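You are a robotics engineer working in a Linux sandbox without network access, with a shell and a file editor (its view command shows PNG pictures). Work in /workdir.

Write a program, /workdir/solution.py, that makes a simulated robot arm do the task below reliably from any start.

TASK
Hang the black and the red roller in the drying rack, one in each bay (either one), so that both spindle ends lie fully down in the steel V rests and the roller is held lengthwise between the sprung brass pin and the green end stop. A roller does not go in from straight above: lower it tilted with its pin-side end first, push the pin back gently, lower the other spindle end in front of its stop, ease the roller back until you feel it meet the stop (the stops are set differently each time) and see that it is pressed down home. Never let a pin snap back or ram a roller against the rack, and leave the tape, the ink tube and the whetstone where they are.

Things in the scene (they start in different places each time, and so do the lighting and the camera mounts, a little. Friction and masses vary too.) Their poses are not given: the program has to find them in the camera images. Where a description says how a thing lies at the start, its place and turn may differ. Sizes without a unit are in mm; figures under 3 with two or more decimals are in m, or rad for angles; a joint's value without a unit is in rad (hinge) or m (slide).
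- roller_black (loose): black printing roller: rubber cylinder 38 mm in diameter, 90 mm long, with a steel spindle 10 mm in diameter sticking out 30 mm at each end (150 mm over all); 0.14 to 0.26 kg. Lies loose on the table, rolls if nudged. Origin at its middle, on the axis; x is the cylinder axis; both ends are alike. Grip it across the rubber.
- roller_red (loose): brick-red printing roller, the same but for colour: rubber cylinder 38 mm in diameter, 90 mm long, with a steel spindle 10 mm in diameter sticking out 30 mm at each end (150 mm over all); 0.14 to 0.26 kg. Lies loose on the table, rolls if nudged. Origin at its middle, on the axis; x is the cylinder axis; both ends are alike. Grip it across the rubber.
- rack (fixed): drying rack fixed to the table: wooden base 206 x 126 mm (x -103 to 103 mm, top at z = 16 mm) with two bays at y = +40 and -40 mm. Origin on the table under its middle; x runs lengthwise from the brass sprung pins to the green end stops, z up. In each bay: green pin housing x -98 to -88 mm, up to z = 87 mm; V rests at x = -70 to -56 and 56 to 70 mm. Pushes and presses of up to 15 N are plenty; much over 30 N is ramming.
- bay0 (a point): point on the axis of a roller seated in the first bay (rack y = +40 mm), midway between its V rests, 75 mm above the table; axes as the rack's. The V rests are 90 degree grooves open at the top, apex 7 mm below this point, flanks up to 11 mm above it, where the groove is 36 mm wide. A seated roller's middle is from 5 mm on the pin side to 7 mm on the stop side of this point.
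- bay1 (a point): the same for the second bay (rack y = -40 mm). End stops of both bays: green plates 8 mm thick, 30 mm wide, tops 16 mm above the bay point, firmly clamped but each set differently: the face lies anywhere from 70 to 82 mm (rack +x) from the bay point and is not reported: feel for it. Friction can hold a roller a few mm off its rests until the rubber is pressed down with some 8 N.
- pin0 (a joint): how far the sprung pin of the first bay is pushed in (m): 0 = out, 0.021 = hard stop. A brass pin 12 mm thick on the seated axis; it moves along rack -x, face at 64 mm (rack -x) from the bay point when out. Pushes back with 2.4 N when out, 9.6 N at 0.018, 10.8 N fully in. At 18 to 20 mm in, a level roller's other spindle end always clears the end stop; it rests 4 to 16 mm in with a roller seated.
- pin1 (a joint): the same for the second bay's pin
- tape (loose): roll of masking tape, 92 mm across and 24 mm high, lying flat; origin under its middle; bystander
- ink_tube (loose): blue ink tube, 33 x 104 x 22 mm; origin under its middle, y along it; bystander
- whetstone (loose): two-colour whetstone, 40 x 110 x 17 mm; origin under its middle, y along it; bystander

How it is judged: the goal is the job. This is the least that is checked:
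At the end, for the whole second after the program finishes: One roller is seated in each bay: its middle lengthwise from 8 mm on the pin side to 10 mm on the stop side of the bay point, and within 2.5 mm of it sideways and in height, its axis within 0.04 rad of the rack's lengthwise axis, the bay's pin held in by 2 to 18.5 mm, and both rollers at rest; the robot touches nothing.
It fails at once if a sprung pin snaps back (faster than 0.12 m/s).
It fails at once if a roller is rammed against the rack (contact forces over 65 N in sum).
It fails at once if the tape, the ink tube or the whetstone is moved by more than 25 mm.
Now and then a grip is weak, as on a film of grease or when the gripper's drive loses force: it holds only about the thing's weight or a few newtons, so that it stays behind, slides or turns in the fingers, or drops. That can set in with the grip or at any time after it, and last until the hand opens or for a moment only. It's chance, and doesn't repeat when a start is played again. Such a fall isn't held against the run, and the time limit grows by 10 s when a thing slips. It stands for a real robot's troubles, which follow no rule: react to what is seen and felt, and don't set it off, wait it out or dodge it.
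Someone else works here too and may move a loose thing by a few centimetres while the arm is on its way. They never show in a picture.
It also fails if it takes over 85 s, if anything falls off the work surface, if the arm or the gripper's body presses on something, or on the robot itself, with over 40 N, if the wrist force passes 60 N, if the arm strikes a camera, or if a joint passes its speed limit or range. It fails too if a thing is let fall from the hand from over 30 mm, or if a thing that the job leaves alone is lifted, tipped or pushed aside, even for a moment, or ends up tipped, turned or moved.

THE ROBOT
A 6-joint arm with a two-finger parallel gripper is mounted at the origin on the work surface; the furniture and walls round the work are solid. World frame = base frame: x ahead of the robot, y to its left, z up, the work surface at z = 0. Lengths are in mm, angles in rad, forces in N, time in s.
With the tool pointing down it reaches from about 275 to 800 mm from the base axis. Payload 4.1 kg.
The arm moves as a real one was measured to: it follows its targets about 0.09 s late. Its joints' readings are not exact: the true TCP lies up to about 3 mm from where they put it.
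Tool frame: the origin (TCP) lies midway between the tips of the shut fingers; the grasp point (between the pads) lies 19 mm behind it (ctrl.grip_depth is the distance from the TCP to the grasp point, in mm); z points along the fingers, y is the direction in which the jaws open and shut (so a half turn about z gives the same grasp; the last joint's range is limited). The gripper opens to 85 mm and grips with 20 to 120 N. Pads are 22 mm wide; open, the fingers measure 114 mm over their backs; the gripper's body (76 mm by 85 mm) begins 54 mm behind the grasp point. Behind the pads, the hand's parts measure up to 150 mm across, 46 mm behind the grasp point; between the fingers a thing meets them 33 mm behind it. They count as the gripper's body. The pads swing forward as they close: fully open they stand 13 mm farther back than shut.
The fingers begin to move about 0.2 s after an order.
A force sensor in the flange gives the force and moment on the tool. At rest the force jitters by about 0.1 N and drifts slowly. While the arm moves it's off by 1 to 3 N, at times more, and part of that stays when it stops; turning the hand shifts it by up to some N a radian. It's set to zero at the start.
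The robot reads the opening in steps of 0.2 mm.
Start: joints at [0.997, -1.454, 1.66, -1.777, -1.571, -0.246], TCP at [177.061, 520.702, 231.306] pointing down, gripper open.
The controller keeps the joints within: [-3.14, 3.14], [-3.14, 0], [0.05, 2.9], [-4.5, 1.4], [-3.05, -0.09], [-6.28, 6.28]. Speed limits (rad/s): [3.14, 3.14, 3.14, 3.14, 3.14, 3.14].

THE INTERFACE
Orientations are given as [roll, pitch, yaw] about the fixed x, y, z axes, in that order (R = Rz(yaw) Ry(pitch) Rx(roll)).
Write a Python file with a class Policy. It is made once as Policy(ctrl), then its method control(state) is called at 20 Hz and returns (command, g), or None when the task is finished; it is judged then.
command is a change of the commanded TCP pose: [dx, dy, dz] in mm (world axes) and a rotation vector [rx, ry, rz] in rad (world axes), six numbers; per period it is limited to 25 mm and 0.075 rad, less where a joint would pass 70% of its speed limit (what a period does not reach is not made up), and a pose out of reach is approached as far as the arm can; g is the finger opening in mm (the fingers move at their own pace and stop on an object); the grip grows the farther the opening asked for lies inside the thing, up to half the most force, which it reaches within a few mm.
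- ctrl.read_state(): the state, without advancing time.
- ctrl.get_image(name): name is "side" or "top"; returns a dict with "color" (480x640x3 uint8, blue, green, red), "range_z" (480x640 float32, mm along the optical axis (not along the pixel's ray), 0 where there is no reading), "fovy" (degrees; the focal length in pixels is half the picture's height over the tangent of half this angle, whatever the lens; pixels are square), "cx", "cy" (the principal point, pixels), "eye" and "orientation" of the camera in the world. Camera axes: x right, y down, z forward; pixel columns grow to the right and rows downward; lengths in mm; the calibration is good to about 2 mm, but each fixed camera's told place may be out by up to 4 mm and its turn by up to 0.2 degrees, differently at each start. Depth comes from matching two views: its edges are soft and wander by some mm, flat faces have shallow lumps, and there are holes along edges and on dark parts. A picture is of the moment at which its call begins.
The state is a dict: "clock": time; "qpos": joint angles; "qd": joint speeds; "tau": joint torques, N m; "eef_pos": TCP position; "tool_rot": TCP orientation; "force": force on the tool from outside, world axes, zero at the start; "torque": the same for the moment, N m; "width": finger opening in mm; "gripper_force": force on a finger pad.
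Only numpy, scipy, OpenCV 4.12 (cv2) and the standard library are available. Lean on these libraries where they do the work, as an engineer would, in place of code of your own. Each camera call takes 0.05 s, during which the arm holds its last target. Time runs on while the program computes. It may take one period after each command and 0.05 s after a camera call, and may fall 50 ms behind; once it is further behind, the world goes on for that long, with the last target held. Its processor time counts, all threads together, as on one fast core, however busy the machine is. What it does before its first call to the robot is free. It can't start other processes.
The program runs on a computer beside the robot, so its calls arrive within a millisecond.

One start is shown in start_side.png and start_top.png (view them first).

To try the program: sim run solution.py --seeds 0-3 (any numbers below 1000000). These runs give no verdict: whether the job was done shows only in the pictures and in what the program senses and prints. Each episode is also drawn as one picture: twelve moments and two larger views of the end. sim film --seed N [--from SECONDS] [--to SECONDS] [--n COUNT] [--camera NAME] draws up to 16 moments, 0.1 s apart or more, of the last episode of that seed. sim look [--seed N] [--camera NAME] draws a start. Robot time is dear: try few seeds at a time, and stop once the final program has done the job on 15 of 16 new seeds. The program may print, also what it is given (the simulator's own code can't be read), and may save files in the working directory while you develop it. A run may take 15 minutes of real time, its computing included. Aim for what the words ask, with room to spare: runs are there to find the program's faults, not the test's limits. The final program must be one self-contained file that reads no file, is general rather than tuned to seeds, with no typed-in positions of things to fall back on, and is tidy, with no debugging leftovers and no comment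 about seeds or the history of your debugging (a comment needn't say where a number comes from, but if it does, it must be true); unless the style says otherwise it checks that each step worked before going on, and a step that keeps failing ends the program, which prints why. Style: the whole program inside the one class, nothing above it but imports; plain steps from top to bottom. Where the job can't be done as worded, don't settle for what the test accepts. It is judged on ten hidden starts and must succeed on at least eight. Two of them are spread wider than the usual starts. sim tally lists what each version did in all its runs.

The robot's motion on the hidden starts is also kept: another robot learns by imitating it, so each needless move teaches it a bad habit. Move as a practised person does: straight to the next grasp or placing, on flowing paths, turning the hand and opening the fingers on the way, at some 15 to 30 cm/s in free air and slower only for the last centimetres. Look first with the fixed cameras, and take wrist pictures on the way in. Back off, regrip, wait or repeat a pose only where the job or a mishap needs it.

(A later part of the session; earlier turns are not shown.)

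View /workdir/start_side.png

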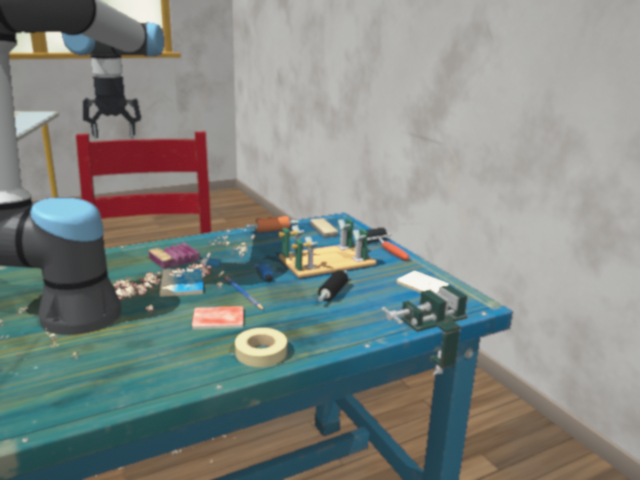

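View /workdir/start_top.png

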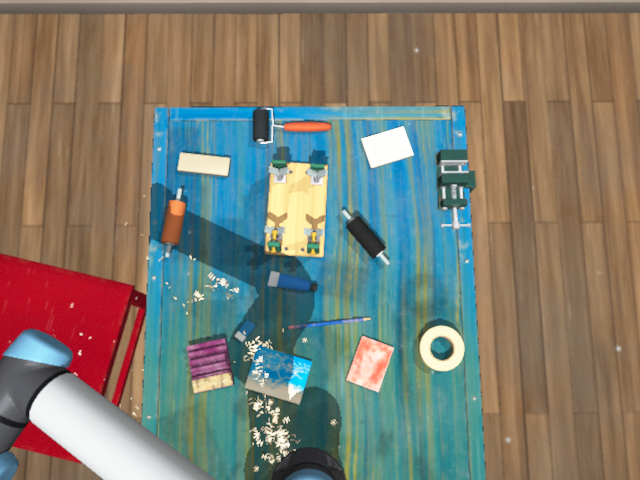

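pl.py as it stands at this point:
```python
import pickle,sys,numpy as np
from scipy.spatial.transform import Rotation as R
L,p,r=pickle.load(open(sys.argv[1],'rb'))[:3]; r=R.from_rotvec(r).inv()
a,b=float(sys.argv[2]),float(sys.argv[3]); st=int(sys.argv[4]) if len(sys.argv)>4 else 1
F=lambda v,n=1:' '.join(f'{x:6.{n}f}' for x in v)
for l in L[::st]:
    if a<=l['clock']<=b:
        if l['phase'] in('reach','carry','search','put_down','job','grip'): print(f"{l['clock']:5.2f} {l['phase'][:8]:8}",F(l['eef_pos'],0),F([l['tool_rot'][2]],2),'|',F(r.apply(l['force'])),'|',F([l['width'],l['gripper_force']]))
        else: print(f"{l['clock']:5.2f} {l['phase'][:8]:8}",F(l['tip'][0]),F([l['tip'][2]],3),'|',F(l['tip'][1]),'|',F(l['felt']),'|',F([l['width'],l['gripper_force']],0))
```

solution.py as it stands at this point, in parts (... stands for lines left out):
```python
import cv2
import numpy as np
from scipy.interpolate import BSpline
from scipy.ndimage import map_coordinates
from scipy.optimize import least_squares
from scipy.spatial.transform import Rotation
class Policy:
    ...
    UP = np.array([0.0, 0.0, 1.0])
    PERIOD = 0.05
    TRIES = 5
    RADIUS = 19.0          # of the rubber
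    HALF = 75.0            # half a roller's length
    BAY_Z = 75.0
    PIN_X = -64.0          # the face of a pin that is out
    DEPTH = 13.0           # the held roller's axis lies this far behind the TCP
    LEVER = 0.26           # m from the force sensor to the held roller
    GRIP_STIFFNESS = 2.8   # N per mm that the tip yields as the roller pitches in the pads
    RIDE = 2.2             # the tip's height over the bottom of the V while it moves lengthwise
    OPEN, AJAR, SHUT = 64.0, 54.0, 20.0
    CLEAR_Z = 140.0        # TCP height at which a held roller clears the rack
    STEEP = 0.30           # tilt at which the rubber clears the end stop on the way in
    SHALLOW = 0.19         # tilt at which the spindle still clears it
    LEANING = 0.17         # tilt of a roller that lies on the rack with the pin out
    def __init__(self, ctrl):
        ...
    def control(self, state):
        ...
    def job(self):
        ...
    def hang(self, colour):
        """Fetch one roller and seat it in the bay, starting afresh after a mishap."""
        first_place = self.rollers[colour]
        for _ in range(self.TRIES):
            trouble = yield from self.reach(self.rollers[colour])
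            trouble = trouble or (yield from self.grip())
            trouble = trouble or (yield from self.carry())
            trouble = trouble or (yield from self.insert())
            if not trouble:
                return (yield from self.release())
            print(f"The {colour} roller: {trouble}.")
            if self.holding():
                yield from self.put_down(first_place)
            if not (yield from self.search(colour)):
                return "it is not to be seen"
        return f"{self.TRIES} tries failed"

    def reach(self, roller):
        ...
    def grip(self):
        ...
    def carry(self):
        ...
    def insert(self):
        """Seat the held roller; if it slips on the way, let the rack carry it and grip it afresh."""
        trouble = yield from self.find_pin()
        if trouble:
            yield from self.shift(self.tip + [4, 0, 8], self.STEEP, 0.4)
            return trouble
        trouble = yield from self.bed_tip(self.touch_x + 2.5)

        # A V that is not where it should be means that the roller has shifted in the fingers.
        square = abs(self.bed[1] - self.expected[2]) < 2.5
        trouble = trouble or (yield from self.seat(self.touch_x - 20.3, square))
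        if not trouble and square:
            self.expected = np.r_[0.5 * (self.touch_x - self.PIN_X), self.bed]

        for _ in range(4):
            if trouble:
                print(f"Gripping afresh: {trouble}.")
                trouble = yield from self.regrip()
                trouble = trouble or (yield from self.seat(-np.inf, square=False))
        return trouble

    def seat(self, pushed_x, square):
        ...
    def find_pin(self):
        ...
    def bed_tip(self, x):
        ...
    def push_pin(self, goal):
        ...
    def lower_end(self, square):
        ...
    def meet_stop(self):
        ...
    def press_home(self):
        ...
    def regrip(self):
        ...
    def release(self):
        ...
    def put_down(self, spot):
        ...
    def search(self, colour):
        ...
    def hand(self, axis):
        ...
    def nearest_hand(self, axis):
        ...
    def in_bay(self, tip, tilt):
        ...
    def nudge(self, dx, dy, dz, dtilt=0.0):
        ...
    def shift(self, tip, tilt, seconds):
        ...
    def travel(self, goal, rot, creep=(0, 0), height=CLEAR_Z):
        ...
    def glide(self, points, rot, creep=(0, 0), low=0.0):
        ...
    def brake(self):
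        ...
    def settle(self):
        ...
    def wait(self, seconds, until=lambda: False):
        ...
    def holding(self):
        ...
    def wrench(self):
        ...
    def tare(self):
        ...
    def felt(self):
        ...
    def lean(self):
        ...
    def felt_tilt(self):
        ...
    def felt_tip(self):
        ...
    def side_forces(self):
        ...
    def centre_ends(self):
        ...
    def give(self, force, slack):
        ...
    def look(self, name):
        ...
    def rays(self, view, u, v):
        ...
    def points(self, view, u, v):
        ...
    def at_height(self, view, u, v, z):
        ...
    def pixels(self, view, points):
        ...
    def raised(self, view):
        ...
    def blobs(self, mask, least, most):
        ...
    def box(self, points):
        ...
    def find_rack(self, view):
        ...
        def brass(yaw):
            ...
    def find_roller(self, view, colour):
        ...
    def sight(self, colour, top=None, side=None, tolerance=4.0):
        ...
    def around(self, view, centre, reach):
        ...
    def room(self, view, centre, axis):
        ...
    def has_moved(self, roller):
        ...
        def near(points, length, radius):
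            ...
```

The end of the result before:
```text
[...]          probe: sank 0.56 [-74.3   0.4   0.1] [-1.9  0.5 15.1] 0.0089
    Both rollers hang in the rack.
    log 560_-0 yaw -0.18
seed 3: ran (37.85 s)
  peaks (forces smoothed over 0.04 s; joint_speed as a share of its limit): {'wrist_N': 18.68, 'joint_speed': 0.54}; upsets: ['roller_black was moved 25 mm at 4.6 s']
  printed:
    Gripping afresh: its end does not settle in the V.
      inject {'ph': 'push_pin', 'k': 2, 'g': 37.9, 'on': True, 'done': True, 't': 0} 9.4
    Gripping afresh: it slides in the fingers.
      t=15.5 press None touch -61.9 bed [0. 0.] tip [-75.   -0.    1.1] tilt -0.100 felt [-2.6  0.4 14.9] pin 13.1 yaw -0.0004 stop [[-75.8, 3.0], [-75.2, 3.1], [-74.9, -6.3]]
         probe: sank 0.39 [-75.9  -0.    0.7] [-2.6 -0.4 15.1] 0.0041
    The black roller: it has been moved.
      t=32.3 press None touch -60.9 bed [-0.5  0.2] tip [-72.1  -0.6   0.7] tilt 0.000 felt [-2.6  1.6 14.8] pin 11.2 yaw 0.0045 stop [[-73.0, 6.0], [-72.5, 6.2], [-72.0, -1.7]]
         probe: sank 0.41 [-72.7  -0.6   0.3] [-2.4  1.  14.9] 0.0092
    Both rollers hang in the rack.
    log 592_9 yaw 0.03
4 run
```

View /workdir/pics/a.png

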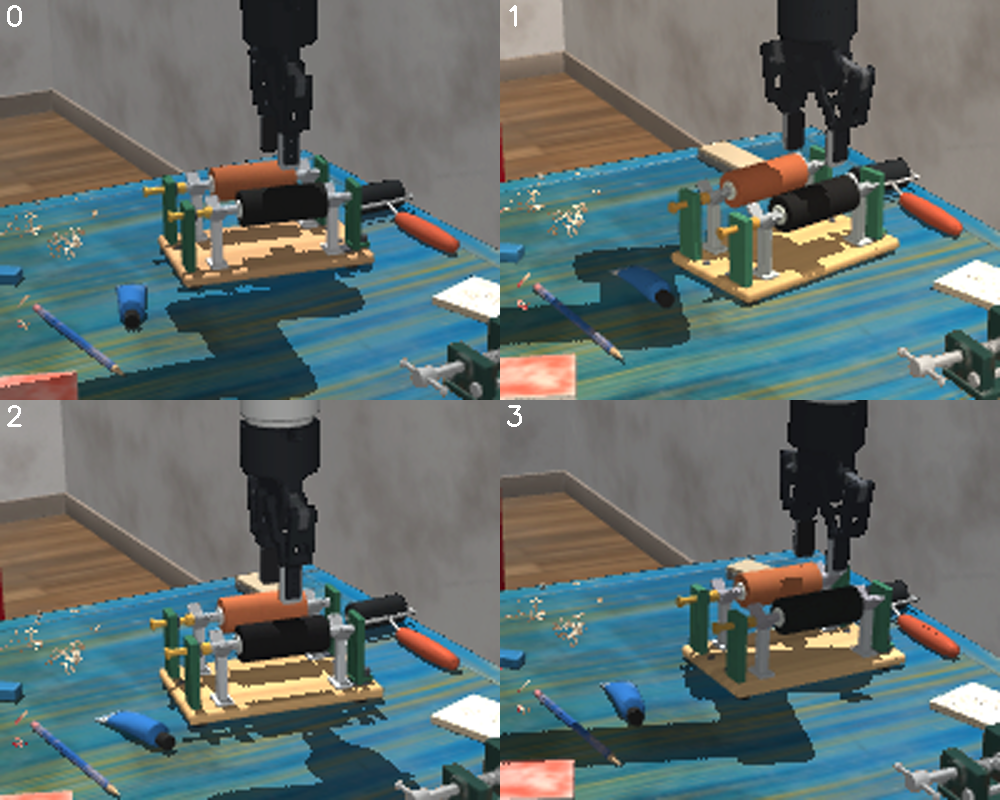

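```bash
cd /workdir; python3 pl.py logs/L592_9.pkl 5.0 9.6 2; cat > ed.py <<'E'
s=open('solution.py').read()
def rep(a,b):
    global s
    assert s.count(a)==1,a
    s=s.replace(a,b)
rep('''            trouble = trouble or (yield from self.insert())
            if not trouble:
                return (yield from self.release())
''','''            trouble = trouble or (yield from self.find_pin())
            if not trouble:
                trouble = yield from self.insert()
                return (yield from self.release()) or trouble
''')
rep('''        trouble = yield from self.find_pin()
        if trouble:
            yield from self.shift(self.tip + [4, 0, 8], self.STEEP, 0.4)
            return trouble
''','')
open('solution.py','w').write(s)
E
python3 ed.py; cat solution.py
```

```text
 5.05 carry       573     79    137   0.28 |    0.1   -1.3   -1.9 |   37.1   30.7
 5.15 carry       588     68    132   0.15 |   -0.1   -1.5   -1.3 |   37.1   30.7
 5.25 carry       602     58    124   0.07 |    0.6   -2.8   -1.3 |   37.1   30.7
 5.35 carry       610     52    113   0.04 |    1.1   -2.0   -2.3 |   37.1   30.7
 5.45 carry       613     50    105   0.03 |    0.9   -1.9   -1.7 |   37.1   30.7
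 5.55 settle    -53.0    0.0   15.0  0.300 |  -53.3    0.0   15.8 |    0.0    0.0    0.0    0.0    0.0 |     37     31
 5.65 tare      -53.0    0.0   15.0  0.300 |  -53.2    0.0   14.8 |    0.0    0.0    0.0    0.0    0.0 |     37     31
 5.75 find_pin  -53.6    0.0   13.5  0.300 |  -53.1    0.0   14.8 |    0.1    0.0    0.2   -0.0    0.0 |     37     31
 5.85 find_pin  -54.8    0.0   10.5  0.300 |  -53.4   -0.0   14.0 |   -0.0   -0.1    0.1    0.1    0.0 |     37     31
 5.95 find_pin  -56.0    0.0    7.5  0.300 |  -54.6    0.0   11.2 |   -0.1   -0.2   -0.2   -0.1   -0.1 |     37     31
 6.05 find_pin  -57.2    0.0    4.5  0.300 |  -55.8    0.0    8.2 |   -0.7    0.3    0.5    0.0    0.1 |     37     31
 6.15 find_pin  -58.8    0.0    4.0  0.300 |  -57.0    0.0    5.3 |   -0.6    0.4   -0.0   -0.0   -0.0 |     37     31
 6.25 find_pin  -60.8    0.0    4.0  0.300 |  -58.4    0.0    3.9 |   -0.6   -0.3    0.6   -0.0   -0.1 |     37     31
 6.35 find_pin  -62.8    0.0    4.0  0.300 |  -60.4    0.0    3.8 |   -0.3    0.4   -0.1   -0.0   -0.0 |     37     31
 6.45 find_pin  -63.8    0.0    3.9  0.300 |  -62.3    0.0    3.9 |    1.8   -0.2    1.1    2.4   -0.0 |     37     31
 6.55 find_pin  -63.8    0.0    3.9  0.300 |  -63.5    0.0    4.0 |    0.7    0.1    0.7    1.3   -0.0 |     37     30
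 6.65 bed_tip   -61.2    0.0    2.9  0.300 |  -63.7    0.0    3.8 |   -0.2    0.3    1.3    0.4    0.0 |     37     30
 6.75 bed_tip   -59.4    0.0    1.7  0.300 |  -62.0    0.0    3.1 |   -0.4    0.4    0.7   -0.1   -0.0 |     37     30
 6.85 bed_tip   -59.4    0.0    0.4  0.300 |  -60.0    0.0    1.9 |   -1.1   -0.1   -0.2    0.1   -0.1 |     37     30
 6.95 bed_tip   -59.4    0.0   -0.9  0.300 |  -59.5   -0.0    0.6 |   -1.2   -0.0    0.0    0.1   -0.0 |     37     30
 7.05 bed_tip   -59.4    0.0   -2.2  0.300 |  -59.5    0.0   -0.7 |   -0.7   -0.6    0.6    0.2   -0.2 |     37     30
 7.15 bed_tip   -59.4   -0.0   -3.5  0.300 |  -59.5   -0.0   -1.9 |   -0.4   -0.7    0.0    0.2   -0.2 |     37     29
 7.25 bed_tip   -59.4   -0.0   -4.8  0.300 |  -59.5   -0.0   -3.2 |   -0.0   -0.8    0.3    0.1   -0.2 |     37     29
 7.35 regrip    -59.4   -0.0   -5.4  0.288 |  -59.5   -0.0   -4.5 |   -0.9   -0.7    0.0    0.1   -0.2 |     37     28
 7.45 regrip    -59.4   -0.0   -5.4  0.264 |  -59.5    0.0   -5.3 |   -2.4    0.3    3.9    0.2    0.2 |     37     29
 7.55 regrip    -59.4   -0.0   -5.4  0.240 |  -59.3    0.0   -5.2 |   -1.3    0.1    3.5    0.4    0.4 |     37     30
 7.65 regrip    -59.4   -0.0   -5.4  0.216 |  -59.2    0.0   -5.2 |   -1.1    0.1    4.5    0.6    0.4 |     37     31
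 7.75 regrip    -59.4   -0.0   -5.4  0.192 |  -59.2    0.0   -5.2 |   -1.5    0.5    4.1    0.7    0.5 |     37     33
 7.85 regrip    -59.4   -0.0   -5.4  0.168 |  -59.2    0.0   -5.2 |   -1.5   -0.0    4.6    0.9    0.5 |     37     34
 7.95 release   -59.4   -0.0   -5.4  0.168 |  -59.2    0.0   -5.2 |   -1.2    0.6    4.5    0.9    0.6 |     37     35
 8.05 release   -59.4   -0.0   -5.4  0.168 |  -59.1    0.0   -5.2 |   -0.9    0.4    4.6    1.3    0.4 |     37     36
 8.15 release   -59.4   -0.0   -5.4  0.168 |  -59.3   -0.0   -5.3 |   -0.7   -0.3    1.3    1.1   -0.1 |     43      0
 8.25 regrip    -60.9   -0.0   -4.1  0.142 |  -59.5    0.0   -5.4 |   -0.9   -0.2    1.2    1.1   -0.0 |     54      0
 8.35 regrip    -62.4   -0.0   -2.8  0.117 |  -60.6   -0.0   -4.5 |   -0.3   -0.5    1.5    1.3    0.0 |     54      0
 8.45 regrip    -63.9   -0.0   -1.6  0.091 |  -62.0   -0.0   -3.2 |   -0.9   -0.4    1.1    1.4   -0.1 |     54      0
 8.55 regrip    -65.4   -0.0   -0.3  0.066 |  -63.4   -0.0   -1.9 |   -0.5   -0.4    0.7    1.6   -0.0 |     54      0
 8.65 regrip    -66.9   -0.0    1.0  0.040 |  -64.9   -0.0   -0.7 |    0.0    0.2    1.3    1.8    0.0 |     54      0
 8.75 settle    -66.9   -0.0    1.0  0.040 |  -66.3   -0.0    0.6 |   -0.4    0.5    1.0    2.0   -0.0 |     54      0
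 8.85 tare      -66.9   -0.0    1.0  0.040 |  -66.7   -0.0    0.9 |   -0.4    0.0    1.0    2.0   -0.0 |     54      0
 8.95 grip        599     49     66   0.03 |   -0.1   -1.1   -0.5 |   54.1    0.0
 9.05 grip        599     49     66   0.03 |    0.0   -0.8   -1.0 |   54.1    0.0
 9.15 grip        599     49     66   0.03 |    0.1   -1.2   -0.7 |   54.1    0.0
 9.25 grip        599     49     66   0.03 |   -0.1   -1.0   -0.8 |   40.8    0.0
 9.35 push_pin  -69.9    0.1    2.2  0.040 |  -66.9    0.1    1.2 |    2.2    2.2    0.2    2.1    1.7 |     37     60
 9.45 push_pin  -72.9    0.1    2.2  0.040 |  -69.0    0.1    2.0 |    2.9   -0.5   -1.5    3.0   -0.0 |     37     60
 9.55 push_pin  -75.9    0.1    2.2  0.040 |  -71.8    0.1    2.2 |    4.2   -0.5   -1.7    4.0    0.0 |     37     60
import cv2
import numpy as np
from scipy.interpolate import BSpline
from scipy.ndimage import map_coordinates
from scipy.optimize import least_squares
from scipy.spatial.transform import Rotation


class Policy:
    """Hangs the two rollers in the drying rack. Lengths are in mm, forces in N.

    Each step is a generator: it sets the wanted pose and opening and yields once per period.
    A step that can go wrong returns what went wrong, or None when it worked.
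    In the rack, a held roller is placed by its tilt and by its "tip": the middle of its
    pin-side end face, measured from the bay point along the rack's axes.
    """

    UP = np.array([0.0, 0.0, 1.0])
    PERIOD = 0.05
    TRIES = 5

    RADIUS = 19.0          # of the rubber
    HALF = 75.0            # half a roller's length
    BAY_Z = 75.0
    PIN_X = -64.0          # the face of a pin that is out

    DEPTH = 13.0           # the held roller's axis lies this far behind the TCP
    LEVER = 0.26           # m from the force sensor to the held roller
    GRIP_STIFFNESS = 2.8   # N per mm that the tip yields as the roller pitches in the pads
    RIDE = 2.2             # the tip's height over the bottom of the V while it moves lengthwise
    OPEN, AJAR, SHUT = 64.0, 54.0, 20.0
    CLEAR_Z = 140.0        # TCP height at which a held roller clears the rack
    STEEP = 0.30           # tilt at which the rubber clears the end stop on the way in
    SHALLOW = 0.19         # tilt at which the spindle still clears it
    LEANING = 0.17         # tilt of a roller that lies on the rack with the pin out

    def __init__(self, ctrl):
        cv2.setNumThreads(1)
        self.ctrl = ctrl
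        self.mounts = {}
        self.rollers = {}
        self.expected = np.zeros(3)
        self.yaw = 0.0
        self.speed = 0.0
        self.sent = None
        self.steps = self.job()

    def control(self, state):
        self.state = state
        self.tcp = np.array(state["eef_pos"], float)
        self.tcp_rot = Rotation.from_euler("xyz", state["tool_rot"])
        if self.sent is None:
            self.sent = self.pos, self.rot = self.tcp, self.tcp_rot
            self.opening = self.OPEN
        try:
            next(self.steps)
        except StopIteration:
            return None
        pos, rot = self.sent
        shift, turn = self.pos - pos, (self.rot * rot.inv()).as_rotvec()
        far, wide = np.linalg.norm(shift), np.linalg.norm(turn)
        share = 1 / max(1, far / 20, wide / 0.07, (far / 350 + wide) / 0.105)
        self.sent = pos + share * shift, Rotation.from_rotvec(share * turn) * rot
        return share * np.r_[shift, turn], self.opening

    # ---------------------------------------------------------------- the job

    def job(self):
        self.home = self.pos
        top, side = self.look("top"), self.look("side")
        if not self.find_rack(top):
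            print("Stopped: the rack is not to be seen.")
            return
        for colour in ("black", "red"):
            self.sight(colour, top, side)
        for colour in ("black", "red"):
            if colour not in self.rollers and not (yield from self.search(colour)):
                print(f"Stopped: the {colour} roller is not to be seen.")
                return

        # The nearer roller goes first, each into the bay on its own side.
        places = {colour: roller["centre"] for colour, roller in self.rollers.items()}
        left = max(places, key=lambda colour: places[colour] @ self.rack_rot.apply([0, 1, 0]))
        for colour in sorted(places, key=lambda colour: np.linalg.norm(places[colour] - self.pos)):
            self.bay = self.rack_pos + self.rack_rot.apply([0, 40 if colour == left else -40, self.BAY_Z])
            trouble = yield from self.hang(colour)
            if trouble:
                print(f"Stopped at the {colour} roller: {trouble}.")
                return

        yield from self.glide([self.pos + 60 * self.UP], self.rot)
        yield from self.settle()
        print("Both rollers hang in the rack.")

    def hang(self, colour):
        """Fetch one roller and seat it in the bay, starting afresh after a mishap."""
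        first_place = self.rollers[colour]
        for _ in range(self.TRIES):
            trouble = yield from self.reach(self.rollers[colour])
            trouble = trouble or (yield from self.grip())
            trouble = trouble or (yield from self.carry())
            trouble = trouble or (yield from self.find_pin())
            if not trouble:
                trouble = yield from self.insert()
                return (yield from self.release()) or trouble
            print(f"The {colour} roller: {trouble}.")
            if self.holding():
                yield from self.put_down(first_place)
            if not (yield from self.search(colour)):
                return "it is not to be seen"
        return f"{self.TRIES} tries failed"

    def reach(self, roller):
        """Bring the open hand round the roller, checking just above it that it still lies there."""
        rot = self.nearest_hand(roller["axis"])
        self.flip = 1 if rot.apply([1, 0, 0]) @ self.rack_rot.apply([1, 0, 0]) > 0 else -1
        checked, calm = False, []
        for left in self.travel(roller["centre"] + rot.apply([0, 0, self.DEPTH]), rot, creep=(25, 70)):
            if self.pos[2] > 100:
                self.opening = roller["opening"]
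            if not checked and left < 75:
                checked = True
                if self.has_moved(roller):
                    yield from self.brake()
                    return "it has been moved"
            if left > 35 or not calm:
                calm = calm[-7:] + [self.state["force"][2]]
            elif self.state["force"][2] > np.mean(calm) + 12:
                self.pos, self.speed = self.tcp, 0.0
                return "a finger met something on the way down"
            yield
        return None

    def grip(self):
        """Close on the roller; open and close again if the drive gives no force."""
        for _ in range(3):
            self.opening = self.SHUT
            yield from self.wait(1.2, until=lambda: self.state["gripper_force"] > 45 or self.state["width"] < 28)
            if not self.holding():
                return "it is not between the fingers"
            if self.state["gripper_force"] > 25:
                return None
            yield from self.release()
        return "the grip stays weak"

    def carry(self):
        """Carry the roller to just above the pin-side V rest, tilting it on the way."""
        self.tip, self.tilt = self.expected + [self.PIN_X + 11, 0, 15], self.STEEP
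        self.bed = self.expected[1:].copy()
        for _ in self.travel(*self.in_bay(self.tip, self.tilt), creep=(5, 50)):
            if not self.holding():
                yield from self.brake()
                return "it slipped out of the fingers"
            yield
        yield from self.settle()
        return None

    def insert(self):
        """Seat the held roller; if it slips on the way, let the rack carry it and grip it afresh."""
        trouble = yield from self.bed_tip(self.touch_x + 2.5)

        # A V that is not where it should be means that the roller has shifted in the fingers.
        square = abs(self.bed[1] - self.expected[2]) < 2.5
        trouble = trouble or (yield from self.seat(self.touch_x - 20.3, square))
        if not trouble and square:
            self.expected = np.r_[0.5 * (self.touch_x - self.PIN_X), self.bed]

        for _ in range(4):
            if trouble:
                print(f"Gripping afresh: {trouble}.")
                trouble = yield from self.regrip()
                trouble = trouble or (yield from self.seat(-np.inf, square=False))
        return trouble

    def seat(self, pushed_x, square):
        """From the pin to pressed home. The roller is eased back in any case, so the pin cannot snap."""
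        trouble = yield from self.push_pin(pushed_x)
        trouble = trouble or (yield from self.lower_end(square))
        missed = yield from self.meet_stop()
        return trouble or missed or (yield from self.press_home())

    def find_pin(self):
        """Slide the tip down into the mouth of the V and along it until it touches the pin."""
        yield from self.tare()
        for _ in range(3):
            while self.lean()[0] < 1.2 and self.felt()[2] < 4:
                if not self.holding():
                    return "it slipped out of the fingers"
                if self.tip[0] < self.expected[0] + self.PIN_X - 13:
                    return "its end found no pin"
                sink = np.clip(self.tip[2] - self.bed[1] - 4, 0, 1.5)
                yield from self.nudge(-0.6 if sink > 0 else -1.0, 0, -sink)
            touch = self.felt_tip()

            # The pin yields straight back at a few newtons; a V rest is hard, or pushes up or aside.
            yield from self.shift(touch - [1.5, 0, 0], self.tilt, 0.05)
            up = self.felt()[2]
            yield
            up += self.felt()[2]
            yield
            (along, across), up = self.lean(), (up + self.felt()[2]) / 3
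            if 1.2 < along < 5 and abs(across) < 0.8 and up < 1.7:
                self.touch_x = touch[0] + 0.4
                return None
            if along > 5 and up < 0.6 * along:
                for hop in ([1.5, 0, 0], [1.5, 0, 7], [-4, 0, 7]):
                    yield from self.shift(touch + hop, self.tilt, 0.2)
            trouble = yield from self.bed_tip(self.tip[0])
            if trouble:
                return trouble
            yield from self.shift(self.tip + [3, 0, 5], self.tilt, 0.2)
            yield from self.settle()
        return "its end keeps meeting the rack short of the pin"

    def bed_tip(self, x):
        """Lower the tip at x to the bottom of the V, giving way sideways, to learn where the groove lies."""
< truncated lines 263-453 >
...t.inv()).as_rotvec()
        high = arc[path[:, 2] >= max(low, 100)]
        first, last = (high[0], min(high[-1], arc[-1] - 10)) if len(high) and np.ptp(high) > 20 else (0, arc[-1])
        turned = np.clip((arc - first) / (last - first), 0, 1)
        turned = turned ** 2 * (3 - 2 * turned)

        heading = np.diff(path, axis=0) / gaps[:, None]
        bend = np.r_[0, np.linalg.norm(np.diff(heading, axis=0), axis=1) / gaps[1:], 0]
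        twist = np.linalg.norm(swing) * np.gradient(turned, arc)
        speed = np.minimum(np.sqrt(1000 / (bend + 1e-6)), 1.25 / (twist + 1e-6)).clip(max=280)
        speed[arc > arc[-1] - creep[0]] = np.minimum(speed, creep[1])[arc > arc[-1] - creep[0]]
        speed[0], speed[-1] = max(self.speed, 10), 10
        for i in range(1, len(arc)):
            speed[i] = min(speed[i], np.sqrt(speed[i - 1] ** 2 + 2 * 800 * gaps[i - 1]))
        for i in range(len(arc) - 2, -1, -1):
            speed[i] = min(speed[i], np.sqrt(speed[i + 1] ** 2 + 2 * 600 * gaps[i]))
        times = np.r_[0, np.cumsum(2 * gaps / (speed[1:] + speed[:-1]))]

        t, clock = 0.0, self.state["clock"] - self.PERIOD
        while t < times[-1]:
            t, clock = t + min(self.state["clock"] - clock, 2 * self.PERIOD), self.state["clock"]
            self.pos = np.array([np.interp(t, times, c) for c in path.T])
            self.rot = Rotation.from_rotvec(swing * np.interp(t, times, turned)) * start
            self.speed = np.interp(t, times, speed)
            yield arc[-1] - np.interp(t, times, arc)
        self.speed = 0.0

    def brake(self):
        self.pos, self.rot = self.sent
        self.speed = 0.0
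        yield from self.wait(0.15)

    def settle(self):
        """Let the arm catch up in free air, and make up any motion that the controller cut short."""
        for _ in range(2):
            yield
            there = lambda: np.linalg.norm(self.tcp - self.pos) < 0.7 and (self.tcp_rot * self.rot.inv()).magnitude() < 0.005
            yield from self.wait(0.4, until=there)
            if there():
                return
            self.sent = self.tcp, self.tcp_rot

    def wait(self, seconds, until=lambda: False):
        end = self.state["clock"] + seconds
        while self.state["clock"] < end - 0.01 and not until():
            yield

    # ---------------------------------------------------------------- feeling

    def holding(self):
        return self.opening == self.SHUT and 30 < self.state["width"] < 44

    def wrench(self):
        return self.rack_rot.inv().apply([self.state["force"], self.state["torque"]])

    def tare(self):
        samples = []
        for _ in range(3):
            yield
            samples.append(self.wrench())
        self.zero = np.mean(samples, axis=0)

    def felt(self):
        """The force on the roller along the rack, across it and up."""
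        return (self.wrench() - self.zero)[0]

    def lean(self):
        """The force along and across, from the moment: far less noisy, but it drifts as the tilt changes."""
        moment = (self.wrench() - self.zero)[1] / self.LEVER
        return -moment[1], moment[0]

    def felt_tilt(self):
        return np.arcsin(self.tcp_rot.apply([self.flip, 0, 0])[2])

    def felt_tip(self):
        """Where the tip is by the joints' readings."""
        tip = self.tcp - self.tcp_rot.apply([self.flip * self.HALF, 0, self.DEPTH])
        return self.rack_rot.inv().apply(tip - self.bay)

    def side_forces(self):
        """The sideways forces on the roller at the pin-side and at the far V rest."""
        twist = (self.wrench() - self.zero)[1, 2] / 0.126
        return self.lean()[1] / 2 + np.array([-twist, twist])

    def centre_ends(self):
        """Let each end yield sideways to its V: turns the roller, and returns the tip's step."""
        near, far = 0.8 * self.give(self.side_forces(), 0.5)
        self.yaw = np.clip(self.yaw + (far - near) / 126, -0.04, 0.04)
        return near

    def give(self, force, slack):
        """The sideways step that yields to a force beyond the slack."""
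        return np.clip(0.09 * (force - np.clip(force, -slack, slack)), -0.4, 0.4)

    # ----------------------------------------------------------------- seeing

    def look(self, name):
        """Take a picture. A camera's first picture also levels its mount on the table's plane."""
        view = self.ctrl.get_image(name)
        view["focal"] = 240 / np.tan(np.radians(view["fovy"]) / 2)
        if name not in self.mounts:
            eye = view["eye"] = np.array(view["eye"], float)
            turn = view["turn"] = Rotation.from_euler("xyz", view["orientation"]).as_matrix()
            v, u = np.mgrid[0:480:3, 0:640:3].reshape(2, -1)
            p = self.points(view, u, v)
            p = p[(abs(p[:, 2]) < 15) & (np.hypot(p[:, 0], p[:, 1]) < 900)]
            rows = np.c_[p[:, :2] - eye[:2], np.ones(len(p))]
            flat = np.ones(len(p), bool)
            for band in (8, 5, 4, 4, 4, 4):
                plane = np.linalg.lstsq(rows[flat], p[flat, 2], rcond=None)[0]
                flat = abs(p[:, 2] - rows @ plane) < band
            level = Rotation.from_rotvec([-plane[1], plane[0], 0]).as_matrix()
            self.mounts[name] = eye - plane[2] * self.UP, level @ turn
        view["eye"], view["turn"] = self.mounts[name]
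        return view

    def rays(self, view, u, v):
        along = [(u - view["cx"]) / view["focal"], (v - view["cy"]) / view["focal"], np.ones(np.shape(u))]
        return np.stack(along, -1) @ view["turn"].T

    def points(self, view, u, v):
        """World points of the pixels that have a depth reading."""
        depth = view["range_z"][v, u]
        return (view["eye"] + self.rays(view, u, v) * depth[:, None])[depth > 0]

    def at_height(self, view, u, v, z):
        """World points where the pixels' rays reach the height z."""
        rays = self.rays(view, u, v)
        return view["eye"] + rays * ((z - view["eye"][2]) / rays[:, 2])[:, None]

    def pixels(self, view, points):
        p = (points - view["eye"]) @ view["turn"]
        return p[..., 0] / p[..., 2] * view["focal"] + view["cx"], p[..., 1] / p[..., 2] * view["focal"] + view["cy"]

    def raised(self, view):
        """Mask of what stands on the table, with a margin for the depth's soft edges."""
        v, u = np.ogrid[:480, :640]
        right, down, ahead = view["turn"][2]
        slope = right * (u - view["cx"]) / view["focal"] + down * (v - view["cy"]) / view["focal"] + ahead
        height = cv2.medianBlur((view["eye"][2] + view["range_z"] * slope).astype(np.float32), 5)
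        return cv2.dilate((height > 8).astype(np.uint8), np.ones((5, 5), np.uint8)) > 0

    def blobs(self, mask, least, most):
        """Pixel columns and rows of each patch of the mask whose area lies within the bounds."""
        mask = cv2.morphologyEx(mask.astype(np.uint8), cv2.MORPH_OPEN, np.ones((3, 3), np.uint8))
        count, labels, stats, _ = cv2.connectedComponentsWithStats(mask, connectivity=4)
        for i in range(1, count):
            x, y, w, h, area = stats[i]
            if least < area < most:
                v, u = np.nonzero(labels[y:y + h, x:x + w] == i)
                yield u + x, v + y

    def box(self, points):
        """Centre, long axis, length and width of the smallest rectangle round points seen from above."""
        centre, (a, b), angle = cv2.minAreaRect(points[:, :2].astype(np.float32))
        angle = np.radians(angle if a > b else angle + 90)
        return np.array(centre), angle, max(a, b), min(a, b)

    def find_rack(self, view):
        """Find the wooden base, fit its four edges, and tell the pin end from the stop end."""
        colour = view["color"].astype(np.float32) + 1
        blue, green, red = colour[..., 0], colour[..., 1], colour[..., 2]
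        yellowish = self.raised(view) & (red > 0.85 * green) & (green > 0.6 * red)
        masks = [yellowish & (red > ratio * blue) for ratio in (0.98, 1.15, 1.4)]
        found = []
        for u, v in (blob for mask in masks for blob in self.blobs(mask, 1500, 12000)):
            p = self.points(view, u, v)
            if len(p) and abs(np.median(p[:, 2]) - 16) < 8:
                centre, yaw, length, width = self.box(self.at_height(view, u, v, 16))
                found.append((abs(length - 206) + abs(width - 126), *centre, yaw))
        if not found or min(found)[0] > 45:
            return False
        pose = np.array(min(found)[1:])

        warmth = cv2.GaussianBlur((red - blue) / (red + blue), (0, 0), 0.5)
        across = np.arange(-9, 9.1, 0.5)
        for _ in range(2):
            frame = Rotation.from_euler("z", pose[2])
            marks = []
            for normal, reach, spots in (([1, 0, 0], 103, np.arange(-18, 19, 3)), ([0, 1, 0], 63, np.arange(-48, 49, 4))):
                for sign in (1, -1):
                    out = frame.apply(normal) * sign
                    middle = np.r_[pose[:2], 0] + out * reach
                    middle[2] = 0 if (view["eye"] - middle) @ out > 0 else 16
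                    for spot in spots:
                        line = middle + np.cross(self.UP, out) * spot + across[:, None] * out
                        profile = map_coordinates(warmth, self.pixels(view, line)[::-1], order=1)
                        inner, outer = profile[:5].mean(), profile[-5:].mean()
                        if inner - outer > 0.15:
                            edge = line[np.argmax(profile < (inner + outer) / 2)] - 0.25 * out
                            marks.append((*edge[:2], np.arctan2(out[1], out[0]) - pose[2], reach))
            x, y, facing, reach = np.array(marks).T
            gaps = lambda q: (x - q[0]) * np.cos(facing + q[2]) + (y - q[1]) * np.sin(facing + q[2]) - reach - q[3]
            fit = least_squares(gaps, np.r_[pose, 0], loss="soft_l1", f_scale=0.5)
            pose = fit.x[:3]

        def brass(yaw):
            pins = [[x, y, self.BAY_Z + 3] for x in range(-84, -66, 2) for y in (-40, 40)]
            spots = np.r_[pose[:2], 0] + Rotation.from_euler("z", yaw).apply(pins)
            return map_coordinates(warmth, self.pixels(view, spots)[::-1], order=1).mean()

        self.rack_pos = np.r_[pose[:2], 0]
        self.rack_rot = Rotation.from_euler("z", max((pose[2], pose[2] + np.pi), key=brass))
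        return True

    def find_roller(self, view, colour):
        """Centre and axis of the roller of this colour, or None unless its whole rubber is in view."""
        picture = cv2.GaussianBlur(view["color"], (0, 0), 0.5).astype(np.float32)
        blue, green, red = cv2.split(picture)
        most, least = cv2.max(cv2.max(blue, green), red), cv2.min(cv2.min(blue, green), red)
        if colour == "red":
            masks = [(green < share * red) & (blue < 0.8 * red) & (green > 0.3 * red) for share in (0.68, 0.76, 0.9)]
        else:
            masks = [(most < dark) & (most - least < tint * most + 4) for dark, tint in ((65, 0.14), (85, 0.25), (100, 0.36))]
        masks = np.array(masks) & self.raised(view)
        best, best_misfit = None, 1.0
        for u, v in (blob for mask in masks for blob in self.blobs(mask, 400, 1800)):
            p = self.points(view, u, v)
            if len(p) < 100 or not (20 < np.median(p[:, 2]) < 130 and np.hypot(*p[0, :2]) > 200):
                continue
            z = np.median(p[:, 2]) - 0.8 * self.RADIUS
            on_table = z < self.RADIUS + 7
            flat = self.at_height(view, u, v, self.RADIUS if on_table else z)
            _, _, length, width = self.box(flat)
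            misfit = max(abs(length - 92) / 9, abs(width - 38) / 7)
            if misfit < best_misfit:
                centre = flat.mean(axis=0)
                axis = np.r_[np.linalg.eigh(np.cov(flat[:, :2].T))[1][:, 1], 0]
                if not on_table:
                    along, across = (p - centre) @ axis, (p - centre) @ np.cross(axis, self.UP)
                    ridge = (abs(along) < 30) & (abs(across) < 9)
                    axis[2], top = np.polyfit(along[ridge], p[ridge, 2], 1)
                    centre[2] = top - self.RADIUS + 1
                best, best_misfit = (centre, axis / np.linalg.norm(axis)), misfit
        return best

    def sight(self, colour, top=None, side=None, tolerance=4.0):
        """Look for a roller from above; its record is replaced only if it lies somewhere new."""
        top = top or self.look("top")
        found = self.find_roller(top, colour)
        if found is None:
            return False
        centre, axis = found
        known = self.rollers.get(colour)
        if not known or np.linalg.norm(centre - known["centre"]) > tolerance or abs(axis @ known["axis"]) < 0.998:
            self.rollers[colour] = {"centre": centre, "axis": axis, "side": side or self.look("side"),
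                                    "opening": self.room(top, centre, axis)}
        return True

    def around(self, view, centre, reach):
        """The pixels within reach of a point and the world points that they show, as images."""
        u, v = np.round(self.pixels(view, centre)).astype(int)
        r = int(reach * view["focal"] / np.linalg.norm(centre - view["eye"]))
        v, u = np.mgrid[max(v - r, 0):min(v + r, 480), max(u - r, 0):min(u + r, 640)]
        depth = view["range_z"][v, u]
        return depth, view["eye"] + self.rays(view, u, v) * depth[..., None]

    def room(self, view, centre, axis):
        """The widest opening at which the fingers clear what lies beside the roller."""
        _, points = self.around(view, centre, 90)
        along, across, down = np.moveaxis((points - centre) @ self.hand(axis).as_matrix(), -1, 0)
        for opening in (self.OPEN, self.AJAR):
            backs = opening / 2 + np.where(-down > 25, 36, 18)
            inside = (abs(along) < 18) & (abs(across) > 27) & (abs(across) < backs) & (down < 6) & (down > -100)
            if cv2.erode(inside.astype(np.uint8), np.ones((2, 2), np.uint8)).sum() < 4:
                return opening
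        return 48.0

    def has_moved(self, roller):
        """Compare the side camera's depth at the roller with what it was; the hand hides it from above."""
        (old, before), (new, after) = (self.around(view, roller["centre"], 110) for view in (roller["side"], self.look("side")))

        def near(points, length, radius):
            along = (points - roller["centre"]) @ roller["axis"]
            off = np.linalg.norm(points - roller["centre"] - along[..., None] * roller["axis"], axis=-1)
            return (abs(along) < length) & (off < radius) & (points[..., 2] > roller["centre"][2] - 6)

        solid = lambda mask: cv2.erode(mask.astype(np.uint8), np.ones((3, 3), np.uint8)) > 0
        rubber = solid(near(before, 52, 26)) & (new > 0) & (new > old - 60)
        gone = rubber & (abs(new - old) > 14)
        come = solid(near(after, 85, 50) & (after[..., 2] < roller["centre"][2] + 24) & (new < old - 14) & (before[..., 2] < 10))
        return gone.sum() + come.sum() > 0.18 * rubber.sum() + 8
```

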